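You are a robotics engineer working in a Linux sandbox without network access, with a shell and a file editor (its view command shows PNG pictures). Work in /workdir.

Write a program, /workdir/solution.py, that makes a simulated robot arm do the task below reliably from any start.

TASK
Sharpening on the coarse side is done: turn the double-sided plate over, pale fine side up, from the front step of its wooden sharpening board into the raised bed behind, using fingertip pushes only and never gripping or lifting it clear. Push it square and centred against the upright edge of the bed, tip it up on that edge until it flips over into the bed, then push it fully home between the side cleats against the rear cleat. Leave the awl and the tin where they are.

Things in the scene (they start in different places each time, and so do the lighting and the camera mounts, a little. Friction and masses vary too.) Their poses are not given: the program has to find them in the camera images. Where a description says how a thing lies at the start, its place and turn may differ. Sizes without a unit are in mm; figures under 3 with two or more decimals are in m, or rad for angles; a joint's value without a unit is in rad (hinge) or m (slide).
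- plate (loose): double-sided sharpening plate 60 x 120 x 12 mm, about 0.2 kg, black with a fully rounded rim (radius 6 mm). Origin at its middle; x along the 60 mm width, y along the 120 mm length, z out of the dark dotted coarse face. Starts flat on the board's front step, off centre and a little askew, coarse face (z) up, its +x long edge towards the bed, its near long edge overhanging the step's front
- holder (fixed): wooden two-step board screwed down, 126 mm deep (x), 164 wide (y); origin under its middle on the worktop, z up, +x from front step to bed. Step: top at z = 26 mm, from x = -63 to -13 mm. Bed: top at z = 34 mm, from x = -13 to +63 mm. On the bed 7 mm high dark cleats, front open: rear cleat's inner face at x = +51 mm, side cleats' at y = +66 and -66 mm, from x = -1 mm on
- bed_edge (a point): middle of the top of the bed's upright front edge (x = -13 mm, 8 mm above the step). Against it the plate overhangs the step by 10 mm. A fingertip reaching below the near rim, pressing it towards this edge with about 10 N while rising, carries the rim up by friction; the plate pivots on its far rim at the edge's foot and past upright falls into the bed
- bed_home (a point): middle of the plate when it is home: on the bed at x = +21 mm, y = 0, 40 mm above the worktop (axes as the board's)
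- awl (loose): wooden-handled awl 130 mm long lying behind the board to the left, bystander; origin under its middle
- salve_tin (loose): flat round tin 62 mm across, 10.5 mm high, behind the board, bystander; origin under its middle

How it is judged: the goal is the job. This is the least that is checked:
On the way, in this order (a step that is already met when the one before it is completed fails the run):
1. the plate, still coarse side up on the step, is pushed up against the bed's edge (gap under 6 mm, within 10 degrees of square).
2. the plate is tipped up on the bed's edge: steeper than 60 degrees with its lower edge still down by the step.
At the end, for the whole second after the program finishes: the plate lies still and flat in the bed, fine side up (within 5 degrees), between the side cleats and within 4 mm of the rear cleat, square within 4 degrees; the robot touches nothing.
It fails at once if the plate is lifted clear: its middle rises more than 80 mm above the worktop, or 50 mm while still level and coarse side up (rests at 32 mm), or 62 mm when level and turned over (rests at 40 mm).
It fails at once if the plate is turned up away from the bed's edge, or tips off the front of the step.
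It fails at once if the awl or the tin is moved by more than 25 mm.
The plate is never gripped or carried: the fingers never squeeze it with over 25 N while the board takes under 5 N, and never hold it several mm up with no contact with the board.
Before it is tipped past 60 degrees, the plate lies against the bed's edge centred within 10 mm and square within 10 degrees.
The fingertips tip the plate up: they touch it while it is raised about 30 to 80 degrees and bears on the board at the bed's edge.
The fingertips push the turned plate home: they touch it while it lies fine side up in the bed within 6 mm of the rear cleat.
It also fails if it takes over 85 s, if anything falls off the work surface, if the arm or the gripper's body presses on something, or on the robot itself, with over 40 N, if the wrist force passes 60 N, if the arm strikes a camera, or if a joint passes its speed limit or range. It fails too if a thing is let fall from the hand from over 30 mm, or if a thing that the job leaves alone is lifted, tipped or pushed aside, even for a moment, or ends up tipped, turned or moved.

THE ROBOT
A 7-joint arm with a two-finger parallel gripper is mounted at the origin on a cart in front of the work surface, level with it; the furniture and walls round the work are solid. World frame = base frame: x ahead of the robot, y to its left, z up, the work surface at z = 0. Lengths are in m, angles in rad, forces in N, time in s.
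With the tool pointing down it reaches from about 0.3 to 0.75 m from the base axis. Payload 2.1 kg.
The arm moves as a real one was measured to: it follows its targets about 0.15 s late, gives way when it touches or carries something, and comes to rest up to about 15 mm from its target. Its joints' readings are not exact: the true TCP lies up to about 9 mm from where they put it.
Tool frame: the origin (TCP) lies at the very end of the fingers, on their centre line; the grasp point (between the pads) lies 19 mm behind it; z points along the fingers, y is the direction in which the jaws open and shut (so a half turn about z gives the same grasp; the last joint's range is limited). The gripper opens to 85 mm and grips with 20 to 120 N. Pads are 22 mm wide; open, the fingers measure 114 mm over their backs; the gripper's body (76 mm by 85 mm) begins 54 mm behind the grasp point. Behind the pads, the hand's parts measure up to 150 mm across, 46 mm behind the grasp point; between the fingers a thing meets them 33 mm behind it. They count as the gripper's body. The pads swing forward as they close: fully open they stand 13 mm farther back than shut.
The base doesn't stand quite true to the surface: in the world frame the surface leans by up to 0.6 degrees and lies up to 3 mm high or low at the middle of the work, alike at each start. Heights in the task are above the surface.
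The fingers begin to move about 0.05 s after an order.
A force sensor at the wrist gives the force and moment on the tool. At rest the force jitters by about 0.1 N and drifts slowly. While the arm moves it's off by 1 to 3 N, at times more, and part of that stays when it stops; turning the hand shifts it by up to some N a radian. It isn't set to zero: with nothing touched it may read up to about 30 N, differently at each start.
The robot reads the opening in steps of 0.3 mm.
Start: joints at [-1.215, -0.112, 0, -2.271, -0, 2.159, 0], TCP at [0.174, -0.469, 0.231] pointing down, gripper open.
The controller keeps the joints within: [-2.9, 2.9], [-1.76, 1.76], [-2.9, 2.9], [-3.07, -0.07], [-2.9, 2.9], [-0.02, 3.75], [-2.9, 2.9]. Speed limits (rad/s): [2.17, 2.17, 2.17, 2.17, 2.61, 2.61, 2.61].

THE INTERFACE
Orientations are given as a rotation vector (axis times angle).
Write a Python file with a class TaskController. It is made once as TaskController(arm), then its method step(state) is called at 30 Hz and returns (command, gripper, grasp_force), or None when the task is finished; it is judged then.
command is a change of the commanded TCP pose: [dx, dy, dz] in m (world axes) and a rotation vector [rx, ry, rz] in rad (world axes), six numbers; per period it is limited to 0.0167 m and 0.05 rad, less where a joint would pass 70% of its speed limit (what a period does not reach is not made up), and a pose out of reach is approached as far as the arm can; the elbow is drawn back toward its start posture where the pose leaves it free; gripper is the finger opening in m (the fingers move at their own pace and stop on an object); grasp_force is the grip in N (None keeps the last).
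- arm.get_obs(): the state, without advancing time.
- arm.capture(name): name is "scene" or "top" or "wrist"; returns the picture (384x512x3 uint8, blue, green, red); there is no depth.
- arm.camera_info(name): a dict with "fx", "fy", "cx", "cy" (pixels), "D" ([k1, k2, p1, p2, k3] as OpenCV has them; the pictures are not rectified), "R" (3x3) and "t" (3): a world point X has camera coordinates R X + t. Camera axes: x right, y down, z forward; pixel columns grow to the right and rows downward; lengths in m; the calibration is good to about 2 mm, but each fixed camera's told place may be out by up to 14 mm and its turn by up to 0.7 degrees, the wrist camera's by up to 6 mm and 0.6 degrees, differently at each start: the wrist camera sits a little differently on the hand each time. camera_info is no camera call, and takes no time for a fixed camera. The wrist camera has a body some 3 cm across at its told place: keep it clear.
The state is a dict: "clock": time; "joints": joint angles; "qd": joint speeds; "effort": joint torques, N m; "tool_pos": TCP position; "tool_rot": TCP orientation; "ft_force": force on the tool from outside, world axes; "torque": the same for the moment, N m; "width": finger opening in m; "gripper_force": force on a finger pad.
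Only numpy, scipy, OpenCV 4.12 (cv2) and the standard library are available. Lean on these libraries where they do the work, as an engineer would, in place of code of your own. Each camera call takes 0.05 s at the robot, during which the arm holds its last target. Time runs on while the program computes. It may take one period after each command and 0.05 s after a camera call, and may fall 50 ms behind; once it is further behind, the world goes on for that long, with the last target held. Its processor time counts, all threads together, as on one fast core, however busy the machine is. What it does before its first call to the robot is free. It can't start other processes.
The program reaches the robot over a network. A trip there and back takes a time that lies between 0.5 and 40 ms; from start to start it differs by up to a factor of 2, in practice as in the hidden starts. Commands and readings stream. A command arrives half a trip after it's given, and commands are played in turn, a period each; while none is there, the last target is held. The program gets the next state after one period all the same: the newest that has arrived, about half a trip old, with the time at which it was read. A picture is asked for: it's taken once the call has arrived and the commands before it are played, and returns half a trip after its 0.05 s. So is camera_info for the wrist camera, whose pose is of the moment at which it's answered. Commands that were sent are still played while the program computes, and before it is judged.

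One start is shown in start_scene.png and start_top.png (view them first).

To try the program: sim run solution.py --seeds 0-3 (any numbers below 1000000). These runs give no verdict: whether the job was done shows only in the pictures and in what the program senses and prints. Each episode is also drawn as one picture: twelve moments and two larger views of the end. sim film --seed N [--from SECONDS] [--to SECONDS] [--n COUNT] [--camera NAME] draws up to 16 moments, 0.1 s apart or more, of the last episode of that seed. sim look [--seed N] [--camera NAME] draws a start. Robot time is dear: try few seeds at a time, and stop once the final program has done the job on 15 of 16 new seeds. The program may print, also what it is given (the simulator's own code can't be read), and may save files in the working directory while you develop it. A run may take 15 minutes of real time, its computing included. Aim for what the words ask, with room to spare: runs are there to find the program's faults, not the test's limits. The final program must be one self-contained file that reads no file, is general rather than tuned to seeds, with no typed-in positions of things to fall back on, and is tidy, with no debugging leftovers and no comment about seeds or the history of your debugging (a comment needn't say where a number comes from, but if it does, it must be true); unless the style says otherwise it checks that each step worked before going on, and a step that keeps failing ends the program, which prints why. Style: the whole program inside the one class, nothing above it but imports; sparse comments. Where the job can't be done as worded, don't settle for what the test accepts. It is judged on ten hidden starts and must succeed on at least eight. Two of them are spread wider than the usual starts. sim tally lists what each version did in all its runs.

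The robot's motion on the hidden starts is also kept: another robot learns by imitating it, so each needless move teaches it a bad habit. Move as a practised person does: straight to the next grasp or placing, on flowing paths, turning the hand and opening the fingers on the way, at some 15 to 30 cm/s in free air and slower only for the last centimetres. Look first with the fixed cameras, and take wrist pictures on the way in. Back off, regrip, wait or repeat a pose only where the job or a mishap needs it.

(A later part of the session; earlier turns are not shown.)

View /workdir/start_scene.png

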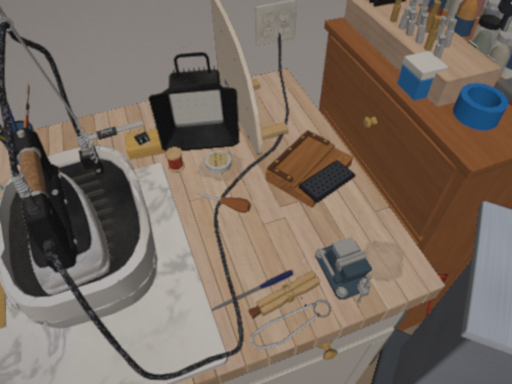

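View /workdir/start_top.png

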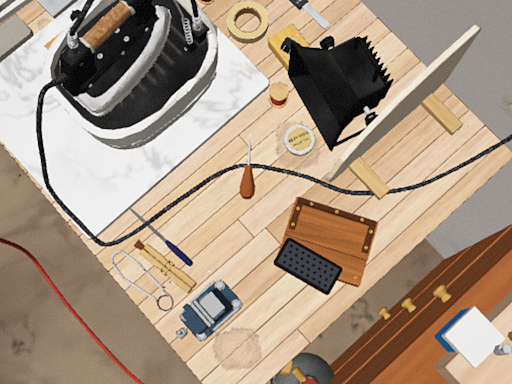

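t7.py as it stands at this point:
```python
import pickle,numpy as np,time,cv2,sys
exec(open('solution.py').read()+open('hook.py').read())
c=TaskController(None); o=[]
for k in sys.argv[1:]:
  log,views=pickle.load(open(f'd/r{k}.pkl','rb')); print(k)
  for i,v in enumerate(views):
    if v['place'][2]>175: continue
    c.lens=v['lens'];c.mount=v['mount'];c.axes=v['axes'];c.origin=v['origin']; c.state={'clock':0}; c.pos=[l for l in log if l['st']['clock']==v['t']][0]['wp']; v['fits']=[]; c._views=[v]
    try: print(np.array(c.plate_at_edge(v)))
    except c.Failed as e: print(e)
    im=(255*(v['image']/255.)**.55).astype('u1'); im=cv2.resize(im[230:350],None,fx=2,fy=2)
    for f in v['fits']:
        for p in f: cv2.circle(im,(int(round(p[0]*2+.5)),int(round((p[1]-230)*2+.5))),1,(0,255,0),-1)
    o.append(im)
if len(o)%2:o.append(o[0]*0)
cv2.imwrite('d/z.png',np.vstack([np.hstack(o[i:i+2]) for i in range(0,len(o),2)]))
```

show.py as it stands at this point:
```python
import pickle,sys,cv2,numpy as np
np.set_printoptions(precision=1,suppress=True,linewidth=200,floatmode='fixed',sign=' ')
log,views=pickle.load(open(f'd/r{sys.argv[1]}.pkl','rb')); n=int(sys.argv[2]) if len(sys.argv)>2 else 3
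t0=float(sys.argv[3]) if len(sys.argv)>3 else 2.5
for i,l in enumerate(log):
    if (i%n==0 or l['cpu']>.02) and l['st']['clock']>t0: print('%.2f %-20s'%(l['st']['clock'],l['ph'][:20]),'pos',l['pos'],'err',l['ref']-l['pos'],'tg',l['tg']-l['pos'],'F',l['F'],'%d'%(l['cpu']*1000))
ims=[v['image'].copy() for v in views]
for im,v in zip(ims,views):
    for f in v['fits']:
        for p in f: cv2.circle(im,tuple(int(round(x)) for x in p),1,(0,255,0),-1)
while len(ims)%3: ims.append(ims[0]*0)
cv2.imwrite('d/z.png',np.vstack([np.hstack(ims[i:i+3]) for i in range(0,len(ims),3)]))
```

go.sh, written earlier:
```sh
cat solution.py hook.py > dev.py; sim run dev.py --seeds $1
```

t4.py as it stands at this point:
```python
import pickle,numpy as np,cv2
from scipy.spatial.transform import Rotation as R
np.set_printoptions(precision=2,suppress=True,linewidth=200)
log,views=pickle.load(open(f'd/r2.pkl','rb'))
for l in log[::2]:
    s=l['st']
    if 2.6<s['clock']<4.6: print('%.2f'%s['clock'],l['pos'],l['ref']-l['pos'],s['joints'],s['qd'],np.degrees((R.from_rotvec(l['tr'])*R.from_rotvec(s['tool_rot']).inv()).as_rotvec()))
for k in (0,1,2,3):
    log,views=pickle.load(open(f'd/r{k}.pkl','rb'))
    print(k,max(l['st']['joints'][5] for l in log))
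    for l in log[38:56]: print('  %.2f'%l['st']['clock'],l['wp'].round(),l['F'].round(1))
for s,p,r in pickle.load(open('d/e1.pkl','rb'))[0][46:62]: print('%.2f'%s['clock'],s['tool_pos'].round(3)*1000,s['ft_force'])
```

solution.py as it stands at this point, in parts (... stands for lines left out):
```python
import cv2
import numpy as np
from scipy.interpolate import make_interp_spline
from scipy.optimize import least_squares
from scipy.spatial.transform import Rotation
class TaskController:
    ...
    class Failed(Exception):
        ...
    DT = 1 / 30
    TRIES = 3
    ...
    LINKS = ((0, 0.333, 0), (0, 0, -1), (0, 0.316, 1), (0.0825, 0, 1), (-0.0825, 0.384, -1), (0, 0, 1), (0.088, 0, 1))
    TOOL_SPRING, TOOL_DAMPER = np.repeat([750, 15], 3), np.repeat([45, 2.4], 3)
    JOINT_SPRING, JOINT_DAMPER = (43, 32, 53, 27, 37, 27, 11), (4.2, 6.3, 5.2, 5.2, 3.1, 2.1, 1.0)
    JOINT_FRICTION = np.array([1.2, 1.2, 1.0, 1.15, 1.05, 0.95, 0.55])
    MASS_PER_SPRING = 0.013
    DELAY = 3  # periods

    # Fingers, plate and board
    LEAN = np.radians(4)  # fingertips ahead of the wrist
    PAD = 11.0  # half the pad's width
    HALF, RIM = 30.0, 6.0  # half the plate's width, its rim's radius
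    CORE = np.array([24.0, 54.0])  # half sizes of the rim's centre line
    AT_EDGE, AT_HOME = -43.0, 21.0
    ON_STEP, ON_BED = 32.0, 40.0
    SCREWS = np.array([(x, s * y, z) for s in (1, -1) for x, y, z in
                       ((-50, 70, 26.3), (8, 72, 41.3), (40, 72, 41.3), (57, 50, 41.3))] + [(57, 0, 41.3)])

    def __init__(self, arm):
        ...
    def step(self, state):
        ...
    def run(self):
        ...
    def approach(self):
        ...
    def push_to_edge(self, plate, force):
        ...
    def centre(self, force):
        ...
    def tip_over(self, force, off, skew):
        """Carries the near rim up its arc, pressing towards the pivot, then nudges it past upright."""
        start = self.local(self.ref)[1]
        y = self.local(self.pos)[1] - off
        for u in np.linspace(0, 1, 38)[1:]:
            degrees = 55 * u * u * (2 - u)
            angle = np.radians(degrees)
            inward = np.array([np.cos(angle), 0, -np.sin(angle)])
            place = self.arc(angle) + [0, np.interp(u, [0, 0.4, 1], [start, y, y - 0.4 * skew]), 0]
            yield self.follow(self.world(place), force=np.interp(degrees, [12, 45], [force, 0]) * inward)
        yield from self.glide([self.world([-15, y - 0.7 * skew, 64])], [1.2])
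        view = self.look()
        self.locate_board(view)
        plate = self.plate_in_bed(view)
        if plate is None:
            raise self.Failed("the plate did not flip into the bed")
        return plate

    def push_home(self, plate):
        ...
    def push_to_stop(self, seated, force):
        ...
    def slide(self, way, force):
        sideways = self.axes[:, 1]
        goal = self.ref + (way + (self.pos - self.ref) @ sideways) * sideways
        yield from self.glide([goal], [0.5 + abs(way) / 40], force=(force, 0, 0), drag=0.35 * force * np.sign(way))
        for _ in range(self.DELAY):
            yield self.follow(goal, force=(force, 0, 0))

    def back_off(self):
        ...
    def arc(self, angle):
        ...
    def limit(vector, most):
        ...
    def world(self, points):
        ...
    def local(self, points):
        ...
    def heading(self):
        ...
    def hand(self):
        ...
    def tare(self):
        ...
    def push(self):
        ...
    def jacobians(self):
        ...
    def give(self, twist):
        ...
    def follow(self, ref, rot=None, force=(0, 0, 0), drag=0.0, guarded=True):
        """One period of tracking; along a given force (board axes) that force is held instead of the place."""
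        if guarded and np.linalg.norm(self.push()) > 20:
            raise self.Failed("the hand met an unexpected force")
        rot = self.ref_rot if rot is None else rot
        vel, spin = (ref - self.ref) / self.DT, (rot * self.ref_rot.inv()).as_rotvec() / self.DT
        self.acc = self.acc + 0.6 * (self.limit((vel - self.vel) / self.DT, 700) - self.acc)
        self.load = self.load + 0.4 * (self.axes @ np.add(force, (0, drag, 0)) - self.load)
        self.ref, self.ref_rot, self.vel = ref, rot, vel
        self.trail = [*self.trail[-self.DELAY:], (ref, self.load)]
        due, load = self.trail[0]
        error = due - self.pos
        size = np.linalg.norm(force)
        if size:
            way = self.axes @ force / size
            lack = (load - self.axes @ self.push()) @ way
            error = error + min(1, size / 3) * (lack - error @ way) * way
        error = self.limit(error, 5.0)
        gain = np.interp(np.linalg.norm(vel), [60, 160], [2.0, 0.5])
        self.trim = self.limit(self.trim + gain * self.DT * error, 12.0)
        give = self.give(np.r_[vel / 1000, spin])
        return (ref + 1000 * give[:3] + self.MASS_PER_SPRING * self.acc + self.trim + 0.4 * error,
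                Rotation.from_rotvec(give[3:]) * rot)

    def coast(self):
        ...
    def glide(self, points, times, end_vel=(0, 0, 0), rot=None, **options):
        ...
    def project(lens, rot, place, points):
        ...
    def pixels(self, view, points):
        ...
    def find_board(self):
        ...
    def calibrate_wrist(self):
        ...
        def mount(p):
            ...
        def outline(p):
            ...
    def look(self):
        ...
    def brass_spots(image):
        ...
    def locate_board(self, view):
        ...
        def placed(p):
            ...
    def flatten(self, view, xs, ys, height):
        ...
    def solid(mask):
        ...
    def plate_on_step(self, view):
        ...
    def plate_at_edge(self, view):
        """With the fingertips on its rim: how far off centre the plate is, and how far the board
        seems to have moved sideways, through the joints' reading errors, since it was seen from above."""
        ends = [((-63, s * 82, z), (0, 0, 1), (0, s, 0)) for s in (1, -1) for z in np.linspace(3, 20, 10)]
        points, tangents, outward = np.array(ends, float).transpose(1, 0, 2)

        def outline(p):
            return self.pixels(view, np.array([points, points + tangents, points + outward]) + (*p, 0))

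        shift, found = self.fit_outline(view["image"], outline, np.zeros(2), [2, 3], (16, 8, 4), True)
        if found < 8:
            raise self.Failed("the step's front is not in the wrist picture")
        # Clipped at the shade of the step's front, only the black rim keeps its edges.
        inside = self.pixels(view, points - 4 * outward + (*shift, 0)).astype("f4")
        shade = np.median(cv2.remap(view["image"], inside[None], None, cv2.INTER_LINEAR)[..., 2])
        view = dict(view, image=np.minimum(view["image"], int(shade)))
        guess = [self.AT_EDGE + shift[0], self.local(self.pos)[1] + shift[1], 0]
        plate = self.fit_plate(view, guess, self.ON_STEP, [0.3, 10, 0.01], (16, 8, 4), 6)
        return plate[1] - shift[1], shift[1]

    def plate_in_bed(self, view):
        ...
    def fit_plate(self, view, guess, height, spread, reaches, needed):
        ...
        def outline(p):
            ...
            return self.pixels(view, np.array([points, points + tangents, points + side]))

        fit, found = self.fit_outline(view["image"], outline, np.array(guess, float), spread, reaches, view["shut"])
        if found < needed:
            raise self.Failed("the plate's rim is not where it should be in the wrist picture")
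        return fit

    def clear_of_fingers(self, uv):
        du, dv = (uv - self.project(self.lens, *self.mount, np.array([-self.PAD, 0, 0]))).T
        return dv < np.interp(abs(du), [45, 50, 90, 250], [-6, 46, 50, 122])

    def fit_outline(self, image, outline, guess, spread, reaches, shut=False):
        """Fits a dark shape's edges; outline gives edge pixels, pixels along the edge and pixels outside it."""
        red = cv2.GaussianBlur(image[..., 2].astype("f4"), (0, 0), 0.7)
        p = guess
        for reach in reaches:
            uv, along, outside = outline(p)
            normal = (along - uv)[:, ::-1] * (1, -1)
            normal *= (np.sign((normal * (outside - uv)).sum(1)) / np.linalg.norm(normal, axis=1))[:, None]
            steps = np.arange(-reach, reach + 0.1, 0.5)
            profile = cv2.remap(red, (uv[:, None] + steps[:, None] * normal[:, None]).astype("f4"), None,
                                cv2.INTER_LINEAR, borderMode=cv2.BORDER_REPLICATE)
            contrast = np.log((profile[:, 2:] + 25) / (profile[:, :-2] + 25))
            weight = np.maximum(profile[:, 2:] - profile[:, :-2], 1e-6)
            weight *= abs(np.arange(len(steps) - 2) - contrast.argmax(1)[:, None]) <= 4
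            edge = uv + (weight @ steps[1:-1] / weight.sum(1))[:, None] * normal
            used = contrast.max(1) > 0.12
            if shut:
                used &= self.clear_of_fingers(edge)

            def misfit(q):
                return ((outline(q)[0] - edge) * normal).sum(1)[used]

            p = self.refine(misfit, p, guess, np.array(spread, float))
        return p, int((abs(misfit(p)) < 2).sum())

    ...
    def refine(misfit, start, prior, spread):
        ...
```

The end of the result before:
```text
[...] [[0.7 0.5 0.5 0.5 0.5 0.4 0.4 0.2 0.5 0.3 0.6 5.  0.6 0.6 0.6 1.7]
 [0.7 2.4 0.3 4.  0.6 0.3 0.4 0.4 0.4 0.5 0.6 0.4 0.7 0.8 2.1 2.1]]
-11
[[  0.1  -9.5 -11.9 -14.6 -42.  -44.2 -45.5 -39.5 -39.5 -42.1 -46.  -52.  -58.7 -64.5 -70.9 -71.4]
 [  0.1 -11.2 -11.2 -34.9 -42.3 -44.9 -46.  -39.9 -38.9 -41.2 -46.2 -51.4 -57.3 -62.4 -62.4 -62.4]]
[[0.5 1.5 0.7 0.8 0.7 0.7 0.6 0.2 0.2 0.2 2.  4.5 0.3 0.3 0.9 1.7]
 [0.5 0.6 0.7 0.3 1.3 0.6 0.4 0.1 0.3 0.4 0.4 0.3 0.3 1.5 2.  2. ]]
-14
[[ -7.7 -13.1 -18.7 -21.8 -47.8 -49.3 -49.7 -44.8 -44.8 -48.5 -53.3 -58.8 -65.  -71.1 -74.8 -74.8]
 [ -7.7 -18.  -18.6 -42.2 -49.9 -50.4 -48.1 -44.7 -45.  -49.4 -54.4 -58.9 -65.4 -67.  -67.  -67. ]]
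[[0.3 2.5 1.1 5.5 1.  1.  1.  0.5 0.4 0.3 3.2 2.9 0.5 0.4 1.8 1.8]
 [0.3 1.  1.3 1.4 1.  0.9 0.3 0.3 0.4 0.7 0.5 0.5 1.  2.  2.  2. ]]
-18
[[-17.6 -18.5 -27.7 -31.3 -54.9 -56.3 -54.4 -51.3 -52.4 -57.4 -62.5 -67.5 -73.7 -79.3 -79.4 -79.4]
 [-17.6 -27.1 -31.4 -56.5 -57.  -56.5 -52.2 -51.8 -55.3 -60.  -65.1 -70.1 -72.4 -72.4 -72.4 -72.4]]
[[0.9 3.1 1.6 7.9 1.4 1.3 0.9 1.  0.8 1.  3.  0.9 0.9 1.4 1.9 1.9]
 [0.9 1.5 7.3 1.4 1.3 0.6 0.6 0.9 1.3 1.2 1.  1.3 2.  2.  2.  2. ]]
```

```bash
cd /workdir; python3 - <<'E'
s=open('solution.py').read()
def rep(a,b):
    global s
    assert s.count(a)==1,a
    s=s.replace(a,b)
i=s.index('    def clear_of_fingers'); j=s.index('    def fit_outline(')
s=s[:i]+'''    def clear_of_fingers(self, uv):
        side = np.array([(-self.PAD, y, z) for y, z in self.SHUT_OUTLINE])
        hand = self.project(self.lens, *self.mount, np.r_[side, side[::-1] * (1, -1, 1)]).astype("f4")
        return np.array([cv2.pointPolygonTest(hand, point, True) < -2 for point in uv.tolist()])

'''+s[j:]
rep("    HALF, RIM =","    SHUT_OUTLINE = ((8, 0), (14, -11), (15, -39), (30, -39), (45, -57.5), (70, -88))  # y, z in tool axes\n    HALF, RIM =")
rep("[0.3, 10, 0.01], (16, 8, 4), 6)","[0.3, 10, 0.01], (16, 8, 4), 4)")
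open('solution.py','w').write(s)
E
python3 t7.py 1 2 3 4 5 6 7 | grep -v "fit \[ *[-0-9][0-9.]* *[0-9.]*\]"; bash go.sh 7-10
```

```text
1
 0.0 fit [-44.03  -0.02   1.31] 15 [-79.43  -1.    15.5 ]
[-2.1   2.08]
2
 0.0 fit [-44.25   2.68  -0.34] 19 [-80.18   1.    16.  ]
[1.46 1.22]
3
 0.0 fit [-43.4    4.29   0.34] 14 [-79.15   1.09  15.84]
[0.8  3.49]
 0.0 fit [-43.49  -1.11   0.42] 14 [-79.26  -4.21  15.84]
[-4.57  3.46]
4
 0.0 fit [-43.1    4.34   0.26] 14 [-81.88   1.15  18.68]
[0.56 3.78]
5
 0.0 fit [-44.25   0.72  -0.94] 9 [-82.22  -1.03  18.34]
[-1.34  2.06]
6
 0.0 fit [-42.2    1.45  -2.21] 6 [-82.29  -0.33  18.31]
[-1.3   2.75]
7
 0.0 fit [-43.72  15.39  -0.62] 17 [-81.93  12.33  18.27]
[12.21  3.17]
 0.0 fit [-43.37   2.37  -0.32] 17 [-82.14  -0.61  19.72]
[-0.74  3.11]
seed 7: ran (14.72 s)
  peaks (forces smoothed over 0.04 s; joint_speed as a share of its limit): {'wrist_N': 9.89, 'joint_speed': 0.24}
  printed:
     0.0 fit [-2.07 -0.41  3.77  0.16] 28 
     board moved [7.72 0.41 1.07] [509.61 -57.3    1.13] [ -0.23  -0.47 -12.76]
     3.0 fit [-56.32  22.12  -1.27] 96 [-93.98   3.29 192.43]
     stop [ 0.05  0.24 -0.95] [ 4.03  0.38 -2.11]
     5.6 fit [0.38 3.86] 16 [-83.07  23.02  17.89]
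     5.6 fit [-44.56  27.02  -1.09] 12 [-83.07  23.02  17.89]
     6.8 fit [-0.1  3.7] 20 [-83.32  -0.67  18.82]
     6.8 fit [-44.89   3.21  -0.47] 15 [-83.32  -0.67  18.82]
     board moved [-0.77  0.55 -2.43] [509.02 -56.6   -1.31] [  0.07  -0.98 -12.62]
     9.3 fit [-6.04  0.16  0.07] 71 [-12.81  -2.96  66.63]
     stop [ 1.22  0.21 -0.22] [ 3.27 -0.81  0.86]
     board moved [ 0.86 -0.64  0.69] [509.71 -57.41  -0.61] [ -0.18  -0.87 -12.73]
     13.3 fit [21.23  0.86 -0.04] 67 [-29.55   0.05 131.71]
    LOG 9
seed 8: ran (13.71 s)
  peaks (forces smoothed over 0.04 s; joint_speed as a share of its limit): {'wrist_N': 6.44, 'joint_speed': 0.26}
  printed:
     0.0 fit [-3.45 -0.45  3.4  -0.53] 30 
     board moved [ 4.1  10.49  1.22] [549.72  42.63   1.29] [ 0.2  -0.48  2.04]
     3.3 fit [-53.36  -6.25  -7.57] 96 [-90.1   -6.67 192.52]
     stop [ 1.14  0.11 -0.56] [4.85 1.13 0.81]
     5.8 fit [1.24 3.58] 20 [-81.98  -2.19  18.28]
     5.8 fit [-43.53   1.13  -0.56] 15 [-81.98  -2.19  18.28]
     board moved [ 0.22  0.54 -1.39] [549.94  43.17  -0.09] [ 0.05 -0.79  1.94]
     8.3 fit [-6.41  0.1   0.  ] 71 [-14.38  -3.04  65.69]
     stop [ 1.62 -0.02 -0.1 ] [3.74 0.24 0.31]
     board moved [ 0.44 -0.72  0.38] [550.4   42.47   0.29] [-0.23 -0.65  1.83]
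     12.3 fit [21.34  0.46 -0.01] 69 [-29.18   0.79 131.82]
    LOG 8
seed 9: ran (14.76 s)
  peaks (forces smoothed over 0.04 s; joint_speed as a share of its limit): {'wrist_N': 8.39, 'joint_speed': 0.24}
  printed:
     0.0 fit [-2.33  3.68  3.43 -0.06] 30 
     board moved [-7.24 -5.01 -0.78] [522.88 -41.18  -0.77] [-0.34 -0.16  1.34]
     3.0 fit [-54.38  24.74   0.05] 95 [-79.58   6.02 194.19]
     stop [ 3.67 -0.26  1.36] [5.85 0.73 0.35]
     5.6 fit [2.66 3.88] 18 [-79.45  24.46  20.2 ]
     5.6 fit [-40.71  29.03  -0.5 ] 16 [-79.45  24.46  20.2 ]
     6.9 fit [2.49 4.09] 20 [-79.99   0.29  19.37]
     6.9 fit [-41.87   5.2   -0.24] 17 [-79.99   0.29  19.37]
     board moved [0.98 1.36 0.03] [523.83 -39.8   -0.74] [ 0.01 -0.39  1.55]
     9.4 fit [-5.16 -1.03  0.  ] 68 [-15.31  -4.67  64.11]
     stop [ 2.51 -0.2   0.61] [ 3.88 -0.56 -1.19]
     board moved [-0.12 -0.88  0.38] [523.73 -40.68  -0.36] [-0.09 -0.48  1.46]
     13.4 fit [21.13 -0.1  -0.01] 69 [-28.5    0.1  131.43]
    LOG 11
seed 10: ran (14.76 s)
  peaks (forces smoothed over 0.04 s; joint_speed as a share of its limit): {'wrist_N': 10.22, 'joint_speed': 0.24}
  printed:
     0.0 fit [-5.23 -2.59 -0.76  0.16] 29 
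     board moved [10.45 -3.86  0.94] [531.11 -26.4    1.02] [ -0.32  -0.32 -14.84]
     3.2 fit [-55.23 -21.53  -1.06] 96 [-97.1   3.5 193.3]
     stop [-0.35  0.35 -0.91] [ 4.   -0.41 -2.33]
     5.7 fit [-0.3   4.32] 15 [-83.47 -20.63  17.94]
     5.7 fit [-44.67 -17.06   0.08] 11 [-83.47 -20.63  17.94]
     6.9 fit [0.52 4.63] 20 [-82.76   0.91  18.68]
     6.9 fit [-44.15   4.59  -0.49] 16 [-82.76   0.91  18.68]
     board moved [-0.3   1.58 -1.81] [531.25 -24.8   -0.8 ] [ -0.32  -0.81 -14.79]
     9.4 fit [-5.57 -0.51 -0.04] 71 [-13.68  -3.89  66.1 ]
     stop [ 1.29 -0.13 -0.24] [3.14 0.12 0.08]
     board moved [ 0.35 -1.12  0.54] [531.3  -25.97  -0.26] [ -0.33  -0.39 -14.86]
     13.4 fit [21.5   1.38 -0.02] 68 [-29.85   1.22 131.5 ]
    LOG 10
seed 7 drawn, picture: /workdir/pics/film_25_7.png
seed 8 drawn, picture: /workdir/pics/film_25_8.png
seed 9 drawn, picture: /workdir/pics/film_25_9.png
seed 10 drawn, picture: /workdir/pics/film_25_10.png
4 run
```

```bash
cd /workdir; sim film --seed 10 --from 6.9 --to 9.3 --n 16; python3 show.py 10 4 0 | cut -c1-135
```

View /workdir/pics/film_25_10.png

```text
picture: /workdir/pics/part_1_10.png
0.29 approach/glide       pos [-219.9 -523.3  229.8] err [ 0.0  0.1  0.0] tg [ 2.6  9.3  2.1] F [ 0.0  0.0 -0.1] 2
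0.42 approach/glide       pos [-220.1 -522.6  229.4] err [ 0.7  1.5  1.1] tg [  5.4  23.0   6.6] F [ 0.3  0.7 -0.1] 0
0.56 approach/glide       pos [-216.9 -515.6  229.5] err [-0.7  1.5  2.9] tg [  3.0  35.8  13.0] F [ 0.9  0.8  0.7] 0
0.69 approach/glide       pos [-211.3 -501.3  233.8] err [-2.9  0.7  2.5] tg [  1.0  44.3  14.9] F [-0.7  0.7  1.2] 1
0.82 approach/glide       pos [-207.0 -481.0  241.3] err [-2.0  0.8  0.5] tg [  3.1  52.7  13.8] F [ 0.3  0.7  1.0] 0
0.96 approach/glide       pos [-201.8 -454.7  248.8] err [-0.5  1.5 -0.1] tg [  6.0  60.0  13.6] F [ 0.3  0.6  0.7] 1
1.09 approach/glide       pos [-193.4 -422.0  255.9] err [-0.7  1.3  0.5] tg [  6.2  63.8  14.0] F [-0.0  1.6  0.2] 2
1.23 approach/glide       pos [-183.8 -385.2  263.8] err [-1.0  1.2  0.6] tg [  5.8  65.3  12.7] F [-0.1  1.0  0.8] 0
1.36 approach/glide       pos [-174.9 -346.3  271.8] err [ 0.0  1.7 -0.1] tg [  7.3  66.4   9.4] F [-0.6  0.5 -1.7] 1
1.49 approach/glide       pos [-165.7 -305.8  278.3] err [ 1.1  2.0 -0.5] tg [  8.7  65.8   5.8] F [ 0.2  1.6 -0.0] 1
1.62 approach/glide       pos [-155.7 -264.4  282.7] err [ 1.5  1.8 -0.4] tg [  9.1  63.3   2.6] F [-0.3  1.2 -0.1] 0
1.76 approach/glide       pos [-145.9 -224.2  285.1] err [ 1.9  2.0 -0.4] tg [10.3 60.3 -1.0] F [ 0.1  0.7 -0.7] 0
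1.89 approach/glide       pos [-137.1 -185.2  285.5] err [ 2.9  2.2 -0.6] tg [18.7 54.6 -5.9] F [-0.3  0.1  0.2] 0
2.02 approach/glide       pos [-128.9 -148.8  283.9] err [ 4.1  3.0 -1.2] tg [ 23.6  52.7 -12.4] F [ 0.3  0.8  1.3] 1
2.16 approach/glide       pos [-119.6 -115.3  278.6] err [ 3.5  4.0 -0.4] tg [ 24.1  51.2 -11.7] F [-1.4  1.3 -0.5] 0
2.29 approach/glide       pos [-110.6  -84.1  270.3] err [ 2.3  3.9  0.9] tg [ 21.2  46.4 -12.6] F [-1.1  1.6  0.6] 2
2.42 approach/glide       pos [-101.2  -54.9  264.0] err [-0.3  1.7 -1.9] tg [ 15.5  30.4 -18.8] F [-0.9  0.6 -0.0] 1
2.56 approach/glide       pos [-95.6 -31.7 253.2] err [-0.3  0.5 -1.8] tg [ 11.5  20.3 -22.2] F [-0.9  1.4 -1.5] 1
2.69 approach/glide       pos [-92.1 -17.1 239.8] err [ 0.3  2.1 -0.5] tg [  8.9  14.4 -22.2] F [-0.8  0.9  0.7] 0
2.83 approach/glide       pos [-89.4  -6.6 226.5] err [ 0.1  1.5  0.0] tg [  6.4   6.5 -21.2] F [-1.1  1.1  0.5] 0
2.96 approach/glide       pos [-88.4  -0.4 213.2] err [ 0.2 -0.4  0.2] tg [  5.5   1.1 -20.9] F [-1.2  0.3 -0.4] 0
3.13                      pos [-97.1   3.6 196.2] err [-0.1 -0.5  6.7] tg [  5.2   2.2 -12.3] F [-1.0  2.2  0.5] 38
3.17 push_to_edge/glide   pos [-97.1   3.5 193.3] err [-0.1 -0.4  6.3] tg [  5.2   2.4 -12.6] F [-0.3  2.2  0.8] 24
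3.30 push_to_edge/glide   pos [-96.5   4.4 185.9] err [-0.8 -1.2  0.3] tg [  3.5  -0.4 -23.0] F [-0.3  1.3  0.0] 0
3.43 push_to_edge/glide   pos [-96.7   4.8 176.9] err [-1.0 -2.2 -5.3] tg [  2.1  -4.1 -35.4] F [-1.1  0.6 -1.3] 0
3.57 push_to_edge/glide   pos [-99.6   1.1 157.4] err [ 0.8 -0.7 -3.2] tg [  3.7  -3.9 -37.1] F [-1.3  1.4  0.4] 0
3.70 push_to_edge/glide   pos [-102.0   -3.5  134.4] err [ 1.4  0.2 -0.5] tg [  4.1  -3.0 -35.6] F [-0.2  1.5 -1.0] 1
3.83 push_to_edge/glide   pos [-103.1   -7.2  113.0] err [ 0.1 -0.9 -1.4] tg [  2.3  -3.9 -36.8] F [-1.6  1.7 -1.1] 1
3.97 push_to_edge/glide   pos [-105.2  -11.4   91.7] err [-0.5 -1.6 -2.9] tg [  1.9  -3.2 -36.3] F [-1.3  0.7  0.1] 0
4.10 push_to_edge/glide   pos [-108.3  -16.3   69.9] err [ 0.1 -1.1 -2.6] tg [  3.6  -0.1 -31.1] F [-0.9  0.0  0.7] 1
4.23 push_to_edge/glide   pos [-110.2  -19.4   50.4] err [ 0.2 -0.9 -1.6] tg [  4.9   2.2 -23.3] F [-0.4  1.0  0.4] 0
4.37 push_to_edge/glide   pos [-111.0  -20.3   34.8] err [ 0.4 -1.3 -0.3] tg [ 11.1   4.0 -14.7] F [-0.6  1.5  1.0] 0
4.50 push_to_edge/glide   pos [-110.8  -20.1   24.5] err [ 0.9 -1.6  0.6] tg [13.4  3.0 -7.2] F [ 0.4  1.9  0.7] 1
4.63 push_to_edge/glide   pos [-105.7  -19.4   20.3] err [-2.0 -1.9  0.0] tg [ 9.4  0.6 -4.2] F [-0.9  1.5  0.1] 0
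4.77 push_to_edge/push_to pos [-102.2  -20.1   18.3] err [-2.2 -0.9  0.6] tg [ 3.4  0.1 -2.8] F [ 0.3 -0.3 -0.0] 0
4.90 push_to_edge/push_to pos [-100.5  -20.0   17.4] err [ 0.2 -0.9  1.4] tg [ 7.2 -1.5 -1.7] F [ 0.7 -0.3 -0.3] 1
5.03 push_to_edge/push_to pos [-97.2 -20.1  17.5] err [ 1.0 -0.8  1.3] tg [ 8.1 -0.7 -1.4] F [ 0.7  0.5 -0.3] 2
5.17 push_to_edge/push_to pos [-92.4 -21.6  17.9] err [ 0.3  0.6  0.9] tg [ 6.3  1.8 -1.6] F [ 0.9  0.2  0.1] 0
5.30 push_to_edge/push_to pos [-88.4 -21.1  17.9] err [ 0.1  0.2  0.9] tg [ 4.7  1.2 -1.2] F [ 0.3  0.3 -0.6] 1
5.43 push_to_edge/push_to pos [-85.5 -20.5  18.0] err [ 0.2 -0.4  0.9] tg [ 3.9  0.3 -0.8] F [ 0.4 -0.3  0.1] 0
5.57 push_to_edge/push_to pos [-83.6 -20.7  18.0] err [ 0.4 -0.3  0.8] tg [ 8.4  1.1  3.0] F [ 2.2 -0.9 -1.0] 1
5.67 centre/slide/glide   pos [-83.5 -20.6  17.9] err [ 0.3 -0.4  0.9] tg [ 12.2   2.4   4.5] F [ 4.0 -0.4 -2.3] 42
5.78 centre/slide/glide   pos [-83.2 -20.6  18.0] err [ 0.1 -0.4  0.8] tg [ 10.9   3.5   4.6] F [ 7.6 -0.1 -3.3] 0
5.92 centre/slide/glide   pos [-83.2 -20.5  18.0] err [ 0.1 -0.3  0.8] tg [ 11.0   8.0   4.0] F [ 7.9  1.5 -4.2] 0
6.05 centre/slide/glide   pos [-83.2 -20.3  18.0] err [ 0.1  1.0  0.9] tg [ 10.2  12.7   3.8] F [ 8.1  3.8 -4.9] 0
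6.18 centre/slide/glide   pos [-83.2 -18.1  18.1] err [ 0.1  2.4  0.7] tg [ 10.6  16.4   3.8] F [ 6.3  3.7 -1.0] 0
6.32 centre/slide/glide   pos [-83.0  -9.5  19.1] err [-0.1 -1.2 -0.3] tg [ 11.5  10.7   2.4] F [ 4.5  1.5  1.3] 0
6.45 centre/slide/glide   pos [-82.8  -2.9  19.9] err [-0.3 -2.8 -1.1] tg [ 10.8   5.6   1.1] F [ 5.7  1.1 -0.1] 0
6.58 centre/slide/glide   pos [-82.8  -1.9  19.5] err [-0.3  0.2 -0.6] tg [ 10.8   6.7   1.6] F [ 5.8  1.1  0.2] 1
6.72 centre/slide/glide   pos [-82.8  -1.4  18.8] err [-0.3  1.8  0.0] tg [ 11.1   7.3   2.5] F [ 5.5  2.0  0.2] 1
6.85 centre/slide         pos [-82.8   0.4  18.6] err [-0.4  0.4  0.2] tg [ 10.9   3.2   3.0] F [ 5.8  1.7  0.2] 0
6.88 tip_over             pos [-82.8   0.9  18.7] err [-0.4 -0.2  0.2] tg [ 10.2   2.0   4.5] F [ 5.6  1.6  0.5] 50
7.06 tip_over             pos [-82.7   1.4  18.7] err [-0.4 -0.7  0.2] tg [  6.6   0.2  12.6] F [ 5.8  0.5  0.4] 0
7.19 tip_over             pos [-82.7   1.4  19.1] err [-0.4 -0.5  1.5] tg [  3.9   0.7  17.3] F [ 5.9 -0.2  1.1] 2
7.33 tip_over             pos [-82.6   1.3  22.7] err [-0.3 -0.5  1.6] tg [ 3.9 -1.7 19.0] F [ 5.9  0.1  0.2] 0
7.46 tip_over             pos [-82.0   1.1  29.0] err [-0.2 -0.1  0.3] tg [  6.8   0.4  17.4] F [ 6.0 -1.1  0.1] 1
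7.59 tip_over             pos [-80.3   1.1  36.3] err [-0.6 -0.4 -0.8] tg [ 6.6 -0.4 14.6] F [ 4.3 -0.5 -0.7] 0
7.72 tip_over             pos [-77.8   0.9  43.0] err [-0.8 -0.5 -0.9] tg [ 4.7 -1.3 13.0] F [ 3.8 -0.0 -1.4] 0
7.86 tip_over             pos [-75.2   0.4  48.4] err [-0.3 -0.3  0.3] tg [ 4.0 -1.0 13.2] F [ 2.7 -0.8 -1.2] 1
7.99 tip_over             pos [-72.0  -0.2  53.6] err [ 0.4  0.0  1.1] tg [ 3.9 -0.5 13.2] F [ 1.2 -0.0 -0.5] 1
8.12 tip_over             pos [-67.5  -1.0  59.4] err [ 0.2  0.5  0.5] tg [  3.0   0.4  10.9] F [ 0.7 -1.2 -0.3] 0
8.26 tip_over/glide       pos [-63.3  -1.7  64.3] err [ 0.2  0.8 -0.4] tg [ 4.0  1.3  8.8] F [ 0.7 -0.2 -0.5] 1
8.39 tip_over/glide       pos [-59.7  -1.7  67.7] err [ 1.1  0.5 -0.4] tg [ 10.8   2.4   1.2] F [ 1.0 -0.4  0.2] 0
8.53 tip_over/glide       pos [-54.5  -1.8  71.2] err [ 1.5  0.3 -1.6] tg [14.4  2.5 -3.3] F [ 1.4  0.4 -1.3] 1
8.66 tip_over/glide       pos [-46.7  -1.8  72.8] err [ 1.1  0.0 -2.4] tg [15.4  1.4 -6.9] F [ 0.9  0.1 -1.6] 1
8.79 tip_over/glide       pos [-37.6  -1.9  71.0] err [ 0.2 -0.0 -1.3] tg [14.0 -0.2 -6.6] F [ 0.3  0.4  0.0] 0
8.93 tip_over/glide       pos [-29.0  -2.1  67.6] err [-0.3 -0.0  0.6] tg [10.6  0.2 -3.7] F [ 0.5 -0.5  0.1] 0
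9.06 tip_over/glide       pos [-21.7  -2.0  65.0] err [-0.6 -0.2  1.4] tg [ 5.9  0.9 -1.1] F [-0.2 -0.1  0.1] 0
9.19 tip_over/glide       pos [-16.8  -1.9  64.2] err [-0.8 -0.4  0.8] tg [ 1.7  0.1 -0.1] F [-0.1 -0.3 -0.1] 0
9.32 tip_over/glide       pos [-14.7  -2.1  64.1] err [-0.7 -0.1  0.0] tg [-0.5  0.8 -0.1] F [-0.1  0.1  0.1] 0
9.39 push_home/glide      pos [-13.7  -3.9  66.1] err [-0.5  0.1 -0.1] tg [-0.5  1.6 -0.4] F [ 0.1  0.1 -0.3] 63
9.54 push_home/glide      pos [-13.7  -4.0  66.1] err [-0.5  0.2 -0.1] tg [-7.3  1.4  1.7] F [ 0.1 -0.2 -0.3] 0
9.68 push_home/glide      pos [-13.9  -3.8  66.0] err [-1.5  0.1 -0.2] tg [-17.0   2.6   2.9] F [-0.7 -0.2 -0.7] 1
9.81 push_home/glide      pos [-20.6  -3.2  63.6] err [-1.2  0.1  1.3] tg [-22.8   2.7   3.4] F [-0.2  0.6 -0.7] 0
9.94 push_home/glide      pos [-34.1  -1.5  60.8] err [ 0.8 -0.7  1.8] tg [-18.1   0.0   1.6] F [ 0.5  0.3 -0.1] 0
10.07 push_home/glide      pos [-47.1  -0.9  59.1] err [ 1.0 -0.3 -0.9] tg [-9.2 -1.9 -4.6] F [ 0.5  0.4 -0.2] 0
10.21 push_home/glide      pos [-55.7  -2.5  55.8] err [-0.1  2.0 -3.5] tg [  1.7   2.4 -15.3] F [ 0.6 -0.1 -0.7] 0
10.34 push_home/glide      pos [-60.0  -2.6  49.8] err [ 0.1  2.4 -4.2] tg [ 12.8   4.8 -15.0] F [ 0.4 -0.0 -0.5] 1
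10.47 push_home/glide      pos [-60.4  -0.8  41.1] err [ 1.6  0.5 -0.8] tg [16.2  2.3 -6.5] F [ 0.9  0.5  0.3] 0
10.61 push_home/glide      pos [-54.8   0.9  36.2] err [-0.6 -1.3  1.6] tg [ 6.2 -2.7 -0.1] F [-0.3  0.2  0.5] 0
10.74 push_home/push_to_st pos [-48.7   1.5  35.8] err [-2.9 -2.0  1.7] tg [ 2.3 -2.7 -0.2] F [-0.5 -0.4 -1.1] 0
10.88 push_home/push_to_st pos [-47.4  -0.4  36.2] err [-0.4 -0.0  1.2] tg [ 6.5 -1.0 -0.6] F [ 0.6 -0.0 -0.5] 1
11.01 push_home/push_to_st pos [-44.8  -1.4  37.2] err [ 1.4  1.0  0.3] tg [ 9.7  0.5 -1.8] F [ 0.7 -0.5  0.1] 0
11.14 push_home/push_to_st pos [-40.1  -1.4  37.6] err [ 1.4  1.0 -0.2] tg [10.0  0.9 -2.4] F [ 0.0 -0.2 -0.8] 0
11.28 push_home/push_to_st pos [-34.4  -0.6  37.4] err [ 0.4  0.4 -0.0] tg [ 8.1  0.2 -2.1] F [ 0.7 -0.1 -1.5] 0
11.41 push_home/push_to_st pos [-29.5  -0.2  37.3] err [-0.0  0.0  0.2] tg [ 6.3 -0.1 -1.7] F [ 0.8 -0.3 -1.4] 1
11.54 push_home/push_to_st pos [-25.9  -0.2  37.1] err [ 0.2  0.1  0.4] tg [ 5.2  0.4 -1.1] F [ 0.8 -0.7 -1.4] 0
11.68 push_home/push_to_st pos [-23.2   0.1  37.1] err [ 0.4 -0.1  0.4] tg [ 4.8 -0.4 -0.9] F [ 0.8 -0.2 -0.9] 0
11.81 push_home/push_to_st pos [-20.8   0.1  37.1] err [ 0.3 -0.1  0.4] tg [ 6.2  0.8  1.1] F [ 0.7 -0.3 -0.6] 0
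11.94 push_home/push_to_st pos [-18.8  -0.2  37.2] err [-1.2  0.2  0.3] tg [ 10.0   2.6   1.9] F [ 1.3 -0.2  0.1] 0
12.07 push_home/glide      pos [-18.5  -0.1  37.3] err [-1.5  0.1  0.2] tg [ 0.1  2.5 -1.7] F [ 5.3  0.0 -0.5] 0
12.21 push_home/glide      pos [-18.9  -0.1  37.0] err [-1.6  0.1 -0.0] tg [-4.9  1.8  1.1] F [ 1.4  0.4 -2.2] 1
12.34 push_home/glide      pos [-21.1   0.3  35.4] err [-1.1 -0.3  1.1] tg [-10.3   0.9  12.5] F [-0.7 -0.3 -0.7] 0
12.47 push_home/glide      pos [-25.1   0.9  35.2] err [ 0.3 -0.9  3.4] tg [-12.2  -1.4  27.5] F [ 0.7 -0.3  0.3] 0
12.61 push_home/glide      pos [-26.2   0.6  44.6] err [-1.1 -0.6  2.3] tg [-14.0   0.5  36.2] F [ 0.6 -0.2  0.4] 0
12.74 push_home/glide      pos [-26.5   0.1  62.8] err [-2.4 -0.1 -0.5] tg [-15.1   1.6  36.6] F [-0.3 -0.3 -0.6] 0
12.88 push_home/glide      pos [-28.6   0.3  84.0] err [-1.0 -0.3 -1.5] tg [-7.1  1.5 32.3] F [-0.9  0.0 -0.3] 0
13.01 push_home/glide      pos [-30.2   0.4 104.1] err [ 0.9 -0.4 -0.7] tg [-3.7  1.5 24.3] F [-0.0 -1.0 -0.4] 0
13.14 push_home/glide      pos [-29.5   0.0 120.5] err [ 0.9 -0.0 -0.2] tg [-3.3  2.6 13.3] F [ 0.2 -0.5 -0.4] 0
13.28 push_home/glide      pos [-28.6   0.2 130.1] err [ 0.4 -0.2 -0.2] tg [-3.7  2.6  4.7] F [-0.2 -0.0 -1.2] 1
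13.38                      pos [-29.9   1.2 131.5] err [ 0.5 -0.3 -0.4] tg [-3.5  2.4  4.0] F [ 0.1 -0.4 -1.0] 44
```

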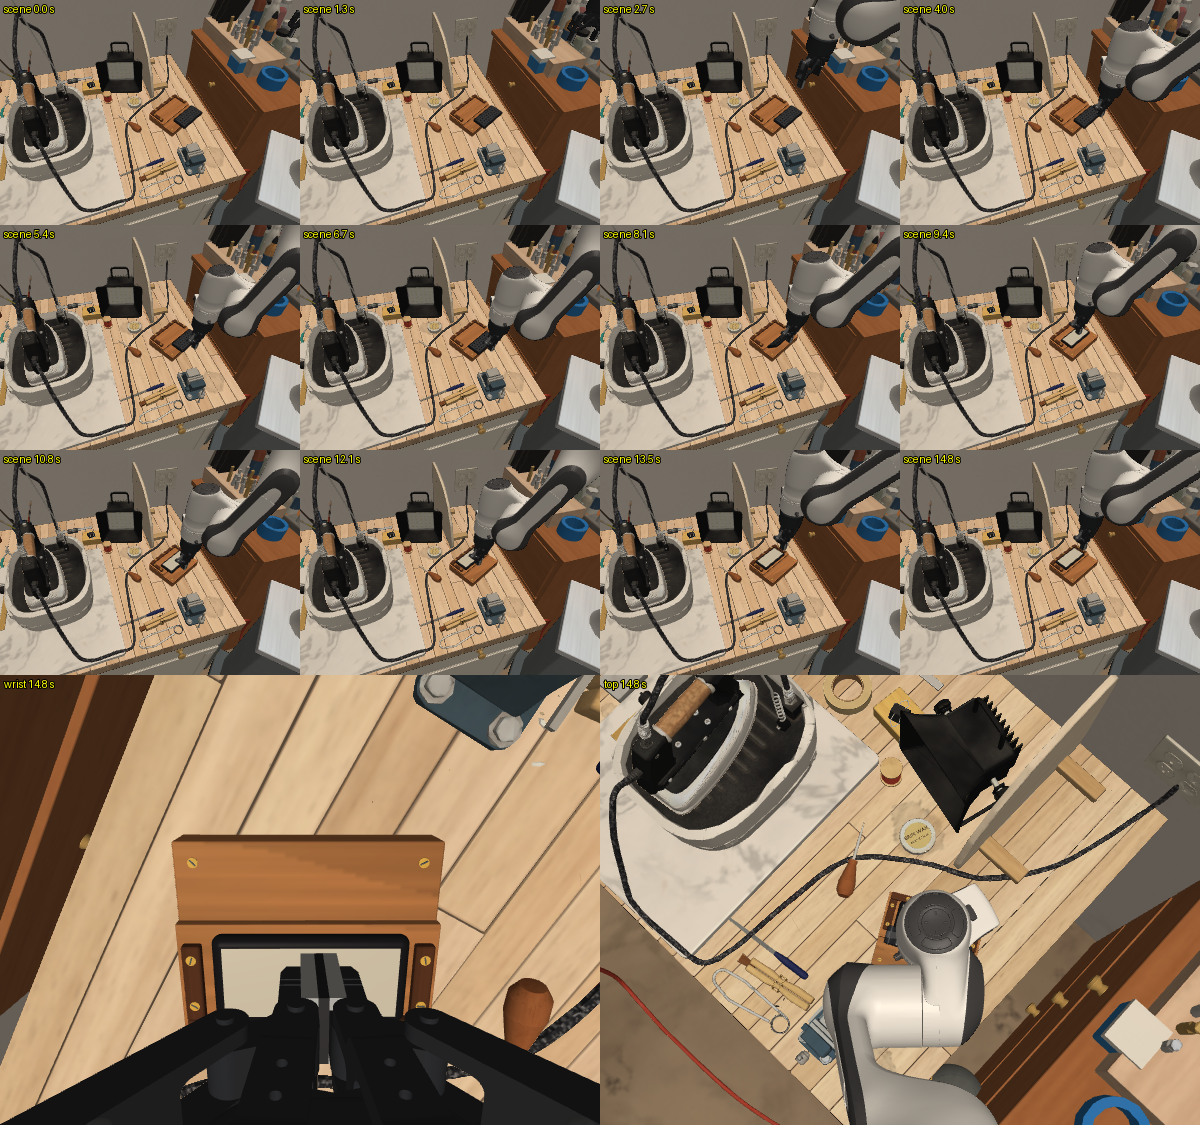

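```bash
cd /workdir; python3 - <<'E'
s=open('solution.py').read()
def rep(a,b):
    global s
    assert s.count(a)==1,a
    s=s.replace(a,b)
rep('''            error = error + min(1, size / 3) * (lack - error @ way) * way
''','''            error = error + min(1, size / 3) * (lack - error @ way) * way
            # Bearing down on the overhanging rim would lever the far rim up.
            error[2] += max(0, load[2] - 1 - self.push()[2])
            self.rubbing *= 0.75
''')
rep("abs(way) / 40","abs(way) / 35")
rep('''        start = self.local(self.ref)[1]
''','''        # The skew belongs to the low pose and fades as the hand rises.
        start = self.local(self.ref)[1]
''')
open('solution.py','w').write(s)
E
cat > summ.py <<'E'
import pickle,sys,numpy as np
np.set_printoptions(precision=1,suppress=True,linewidth=200)
for k in sys.argv[1:]:
    log,_=pickle.load(open(f'd/r{k}.pkl','rb')); F=np.array([l['F'] for l in log]); ph=[l['ph'] for l in log]; t=np.array([l['st']['clock'] for l in log])
    sel=lambda f:np.array([f(p) for p in ph])
    a=sel(lambda p:p.startswith('approach') or p=='push_to_edge/glide'); c=sel(lambda p:p.startswith('centre') or p=='tip_over')&(np.array([l['pos'][2] for l in log])<22)
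    fa=F[a]; 
    print(k,'free jump',np.abs(fa[4:]-fa[:-4]).max().round(1),'contact F min',F[c].min(0),'max',F[c].max(0),'T',t[-1].round(1),'gaps',np.round(np.diff(t)[np.diff(t)>.05]*1000))
E
python3 summ.py 4 5 6 7 8 9 10 11; bash go.sh 10,7,0 | grep -v "board moved"; python3 summ.py 12 13 14
```

```text
4 free jump 2.7 contact F min [5.3 0.4 0.4] max [7.  1.6 1.6] T 11.9 gaps [183. 108. 100. 108.]
5 free jump 2.7 contact F min [ 4.9  0.3 -1.8] max [7.3 1.6 2.1] T 12.2 gaps [200. 117. 117. 117.]
6 free jump 3.1 contact F min [4.2 0.3 0.3] max [6.7 1.2 1.4] T 12.0 gaps [183. 100. 100. 100.]
7 free jump 2.5 contact F min [ 4.6 -3.7 -2.4] max [8.  0.2 0.9] T 12.9 gaps [192. 108. 117. 108. 117.]
8 free jump 2.9 contact F min [ 4.9  0.5 -0.5] max [7.  1.7 1.5] T 12.3 gaps [192. 108. 108. 117.]
9 free jump 3.7 contact F min [ 3.8 -3.6 -4.4] max [9.  0.6 1.6] T 13.3 gaps [192. 108. 117. 108. 108.]
10 free jump 2.5 contact F min [ 4.  -0.4 -5.2] max [8.6 4.5 1.3] T 13.4 gaps [192. 108. 117. 108. 117.]
11 free jump 3.4 contact F min [ 4.7 -4.  -3.5] max [7.2 0.7 1.5] T 13.4 gaps [175. 100. 108. 100. 100.]
seed 10: ran (14.82 s)
  peaks (forces smoothed over 0.04 s; joint_speed as a share of its limit): {'wrist_N': 7.66, 'joint_speed': 0.24}
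  printed:
     0.0 fit [-5.23 -2.59 -0.76  0.16] 29 
     3.2 fit [-55.23 -21.53  -1.06] 96 [-97.1   3.5 193.3]
     stop [-0.39  0.35 -0.93] [ 3.63 -0.4  -2.51]
     5.7 fit [-0.29  4.31] 15 [-83.51 -20.63  17.92]
     5.7 fit [-44.7  -17.06   0.09] 11 [-83.51 -20.63  17.92]
     7.0 fit [0.52 4.76] 20 [-82.81   1.54  18.98]
     7.0 fit [-44.09   5.05  -0.42] 16 [-82.81   1.54  18.98]
     9.5 fit [-4.9  -0.21 -0.05] 71 [-13.62  -3.62  65.99]
     stop [ 1.37 -0.03 -0.04] [ 3.24 -0.27 -0.07]
     13.4 fit [21.56  1.43 -0.15] 68 [-30.1   -0.03 131.36]
    LOG 13
seed 7: ran (14.88 s)
  peaks (forces smoothed over 0.04 s; joint_speed as a share of its limit): {'wrist_N': 7.54, 'joint_speed': 0.24}
  printed:
     0.0 fit [-2.07 -0.41  3.77  0.16] 28 
     3.0 fit [-56.32  22.12  -1.27] 96 [-93.98   3.29 192.43]
     stop [ 0.12  0.22 -0.91] [ 4.92 -0.2  -1.99]
     5.6 fit [0.46 3.81] 16 [-83.    23.    17.93]
     5.6 fit [-44.49  26.97  -1.06] 12 [-83.    23.    17.93]
     7.0 fit [-0.04  3.79] 20 [-83.24  -0.31  18.84]
     7.0 fit [-44.86   3.64  -0.47] 15 [-83.24  -0.31  18.84]
     9.5 fit [-5.8  -0.19 -0.1 ] 71 [-12.76  -3.29  66.6 ]
     stop [ 1.35  0.12 -0.07] [ 4.21 -0.52  1.47]
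     13.5 fit [21.25  0.47  0.08] 67 [-29.85   0.52 131.37]
    LOG 12
seed 0: ran (14.95 s)
  peaks (forces smoothed over 0.04 s; joint_speed as a share of its limit): {'wrist_N': 6.72, 'joint_speed': 0.22}
  printed:
     0.0 fit [-5.3   2.99  3.52  0.1 ] 30 
     3.1 fit [-53.64  24.72  -2.58] 96 [-87.59   2.29 193.32]
     stop [ 0.49 -0.28 -0.79] [ 4.12 -0.15 -0.71]
     5.6 fit [0.42 5.17] 17 [-82.63  25.79  18.05]
     5.6 fit [-43.84  32.19  -0.2 ] 17 [-82.63  25.79  18.05]
     7.1 fit [-0.05  5.11] 20 [-83.01  -1.42  18.66]
     7.1 fit [-44.48   5.24   0.04] 17 [-83.01  -1.42  18.66]
     9.6 fit [-4.57 -0.29  0.04] 71 [-13.55  -6.73  66.12]
     stop [1.79 0.47 0.55] [ 5.07 -0.31 -0.01]
     13.6 fit [21.45  3.57  0.03] 69 [-29.39   1.59 130.72]
    LOG 14
seed 0 drawn, picture: /workdir/pics/film_28_0.png
seed 7 drawn, picture: /workdir/pics/film_28_7.png
seed 10 drawn, picture: /workdir/pics/film_28_10.png
3 run
12 free jump 3.7 contact F min [ 4.9 -3.4 -2. ] max [7.  0.1 1.5] T 13.5 gaps [192. 108. 117. 108. 108.]
13 free jump 2.5 contact F min [ 3.6 -0.4 -2.5] max [7.5 3.2 1.1] T 13.4 gaps [192. 108. 117. 108. 117.]
14 free jump 2.5 contact F min [ 4.1 -3.2 -0.7] max [6.9 0.2 1.6] T 13.6 gaps [175. 100. 100. 100. 100.]
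```

```bash
cd /workdir; python3 show.py 14 2 9.4 | cut -c1-135 | head -45
```

```text
9.41 tip_over/glide       pos [-16.0  -5.0  64.4] err [-0.8 -0.1  0.3] tg [ 0.4  1.6 -0.1] F [ 0.2 -0.2 -0.4] 0
9.47 tip_over/glide       pos [-15.1  -5.0  64.4] err [-0.6 -0.1 -0.1] tg [-0.5  1.5 -0.1] F [-0.0 -0.1 -0.2] 0
9.54 tip_over/glide       pos [-14.8  -5.1  64.4] err [-0.4 -0.1 -0.3] tg [-0.4  1.5 -0.3] F [ 0.1 -0.2  0.2] 2
9.57 push_home/glide      pos [-13.5  -6.7  66.1] err [-0.2 -0.0 -0.3] tg [-0.3  1.6 -0.4] F [ 0.2 -0.1  0.0] 79
9.68 push_home/glide      pos [-13.5  -6.8  66.1] err [-0.2  0.0 -0.4] tg [-2.4  1.7  0.1] F [ 0.2 -0.0 -0.0] 1
9.74 push_home/glide      pos [-13.5  -6.8  66.1] err [-0.2  0.0 -0.4] tg [-8.2  2.3  3.4] F [ 0.4 -0.1 -0.1] 0
9.81 push_home/glide      pos [-13.5  -6.8  66.1] err [-0.7  0.1 -0.4] tg [-13.5   3.1   2.8] F [ 0.2  0.1 -0.1] 0
9.88 push_home/glide      pos [-14.8  -6.6  65.5] err [-1.2  0.2  0.0] tg [-18.8   3.5   2.8] F [-0.5 -0.1 -0.4] 0
9.94 push_home/glide      pos [-18.2  -6.0  64.1] err [-1.0  0.2  1.0] tg [-21.6   4.1   3.3] F [-0.4 -0.3  0.2] 0
10.01 push_home/glide      pos [-23.6  -5.1  62.4] err [-0.2  0.0  1.9] tg [-21.7   4.0   3.7] F [ 0.2 -0.4  0.8] 1
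10.07 push_home/glide      pos [-30.3  -3.6  60.9] err [ 0.8 -0.5  2.2] tg [-19.3   2.3   2.9] F [ 0.2 -0.8  0.2] 1
10.14 push_home/glide      pos [-37.2  -2.1  60.0] err [ 1.4 -1.0  1.6] tg [-15.4  -0.6   0.8] F [ 0.2 -1.0  0.7] 0
10.21 push_home/glide      pos [-43.5  -1.1  59.3] err [ 1.3 -1.1  0.2] tg [-10.9  -2.6  -2.5] F [ 1.1 -0.7 -0.0] 1
10.28 push_home/glide      pos [-48.9  -0.9  58.3] err [ 0.8 -0.3 -1.5] tg [-6.6 -1.9 -6.0] F [ 0.9  0.1 -0.5] 1
10.34 push_home/glide      pos [-53.1  -1.7  56.6] err [ 0.1  1.2 -2.7] tg [  0.2   0.7 -13.6] F [ 0.5  0.1 -0.2] 0
10.41 push_home/glide      pos [-56.2  -2.6  53.9] err [-0.3  2.5 -3.4] tg [  3.7   2.7 -14.5] F [ 1.0 -0.2 -0.3] 1
10.47 push_home/glide      pos [-58.4  -2.7  51.1] err [ 0.0  2.9 -3.8] tg [  8.7   3.9 -14.4] F [ 0.5 -0.0 -0.8] 0
10.54 push_home/glide      pos [-59.1  -2.0  47.3] err [ 0.1  2.2 -3.2] tg [ 14.0   3.9 -12.2] F [-0.8 -0.1 -0.9] 0
10.61 push_home/glide      pos [-59.3  -1.0  43.0] err [ 0.9  1.1 -1.6] tg [15.5  2.9 -8.0] F [ 0.5  0.4  0.1] 0
10.68 push_home/glide      pos [-58.1  -0.0  39.3] err [ 1.0 -0.1  0.1] tg [14.4  1.3 -3.6] F [ 0.6 -0.0 -0.3] 0
10.74 push_home/glide      pos [-55.0   0.8  37.2] err [-0.3 -1.0  1.0] tg [ 7.0 -2.1 -0.4] F [-0.1  0.4  0.1] 0
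10.81 push_home/push_to_st pos [-51.3   1.7  36.3] err [-2.1 -2.0  1.3] tg [ 4.0 -3.6 -0.3] F [-0.1  0.0  0.1] 3
10.88 push_home/push_to_st pos [-48.5   1.9  36.2] err [-3.1 -2.3  1.3] tg [ 2.3 -3.7 -0.5] F [-0.3 -0.6 -0.1] 0
10.94 push_home/push_to_st pos [-47.5   0.9  36.3] err [-2.2 -1.2  1.2] tg [ 3.4 -1.7 -0.5] F [-0.3 -0.6  0.2] 0
11.01 push_home/push_to_st pos [-46.7  -0.8  36.5] err [-1.0  0.5  1.0] tg [ 5.3  0.7 -0.7] F [ 0.0 -0.4 -0.0] 1
11.07 push_home/push_to_st pos [-45.7  -2.3  36.8] err [-0.0  2.0  0.7] tg [ 7.2  2.4 -1.0] F [ 0.3 -0.1  0.4] 0
11.14 push_home/push_to_st pos [-44.2  -2.7  37.2] err [ 0.7  2.4  0.3] tg [ 8.4  3.4 -1.6] F [ 0.6  0.2 -0.1] 0
11.21 push_home/push_to_st pos [-42.6  -2.4  37.3] err [ 1.4  2.2  0.1] tg [ 9.6  3.4 -1.7] F [ 1.3 -0.8  0.8] 0
11.28 push_home/push_to_st pos [-40.4  -2.0  37.3] err [ 1.5  1.7  0.2] tg [ 9.9  3.1 -1.6] F [ 1.4 -0.4 -0.3] 1
11.34 push_home/push_to_st pos [-37.7  -1.4  37.3] err [ 1.2  1.2  0.2] tg [ 9.4  2.5 -1.5] F [ 1.0 -0.4  0.2] 0
11.41 push_home/push_to_st pos [-34.9  -0.8  37.2] err [ 0.8  0.6  0.2] tg [ 8.4  1.8 -1.4] F [ 0.3  0.2  0.3] 1
11.47 push_home/push_to_st pos [-32.2  -0.2  37.2] err [ 0.4  0.0  0.2] tg [ 7.4  1.0 -1.3] F [ 0.6 -0.2  0.4] 2
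11.54 push_home/push_to_st pos [-29.9   0.4  37.2] err [ 0.3 -0.5  0.3] tg [ 6.6  0.3 -1.1] F [ 0.6 -0.1 -0.1] 2
11.61 push_home/push_to_st pos [-27.9   0.7  37.2] err [ 0.3 -0.8  0.3] tg [ 6.1 -0.2 -1.0] F [ 1.0 -0.2 -0.7] 0
11.68 push_home/push_to_st pos [-26.2   0.7  37.2] err [ 0.4 -0.8  0.3] tg [ 5.6 -0.4 -0.9] F [ 0.8 -0.1 -0.7] 0
11.74 push_home/push_to_st pos [-24.7   0.6  37.2] err [ 0.6 -0.6  0.3] tg [ 5.3 -0.2 -0.8] F [ 0.4 -0.1 -0.3] 0
11.81 push_home/push_to_st pos [-23.4   0.4  37.2] err [ 0.6 -0.4  0.3] tg [ 5.0  0.0 -0.7] F [ 0.8 -0.4 -0.3] 0
11.88 push_home/push_to_st pos [-22.1   0.2  37.2] err [ 0.5 -0.2  0.3] tg [ 5.0  0.3 -0.6] F [ 0.9 -0.1  0.1] 0
11.94 push_home/push_to_st pos [-21.0   0.1  37.2] err [ 0.5 -0.1  0.3] tg [ 6.1  1.2  2.3] F [ 0.4 -0.6  0.0] 1
12.01 push_home/push_to_st pos [-19.9   0.2  37.2] err [-0.1 -0.2  0.3] tg [ 8.9  1.5  3.4] F [ 0.5 -0.2  0.5] 0
12.07 push_home/push_to_st pos [-19.4   0.2  37.3] err [-0.6 -0.2  0.2] tg [ 10.3   1.4   3.9] F [ 1.0 -0.5  0.6] 1
12.14 push_home/push_to_st pos [-18.6   0.4  37.8] err [-1.4 -0.4 -0.3] tg [ 10.4   1.1   3.4] F [ 1.1 -0.9  1.4] 0
12.21 push_home/glide      pos [-18.2   0.5  38.0] err [-1.8 -0.5 -0.5] tg [ 1.8  0.7  1.0] F [ 4.4 -0.3  1.1] 0
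12.28 push_home/glide      pos [-18.3   0.5  38.0] err [-1.7 -0.5 -0.5] tg [-0.4  1.0 -0.9] F [ 4.2 -0.5  1.1] 0
12.34 push_home/glide      pos [-18.6   0.4  37.7] err [-1.5 -0.4 -0.4] tg [-2.7  0.7 -0.9] F [ 0.9 -0.9  0.9] 1
```

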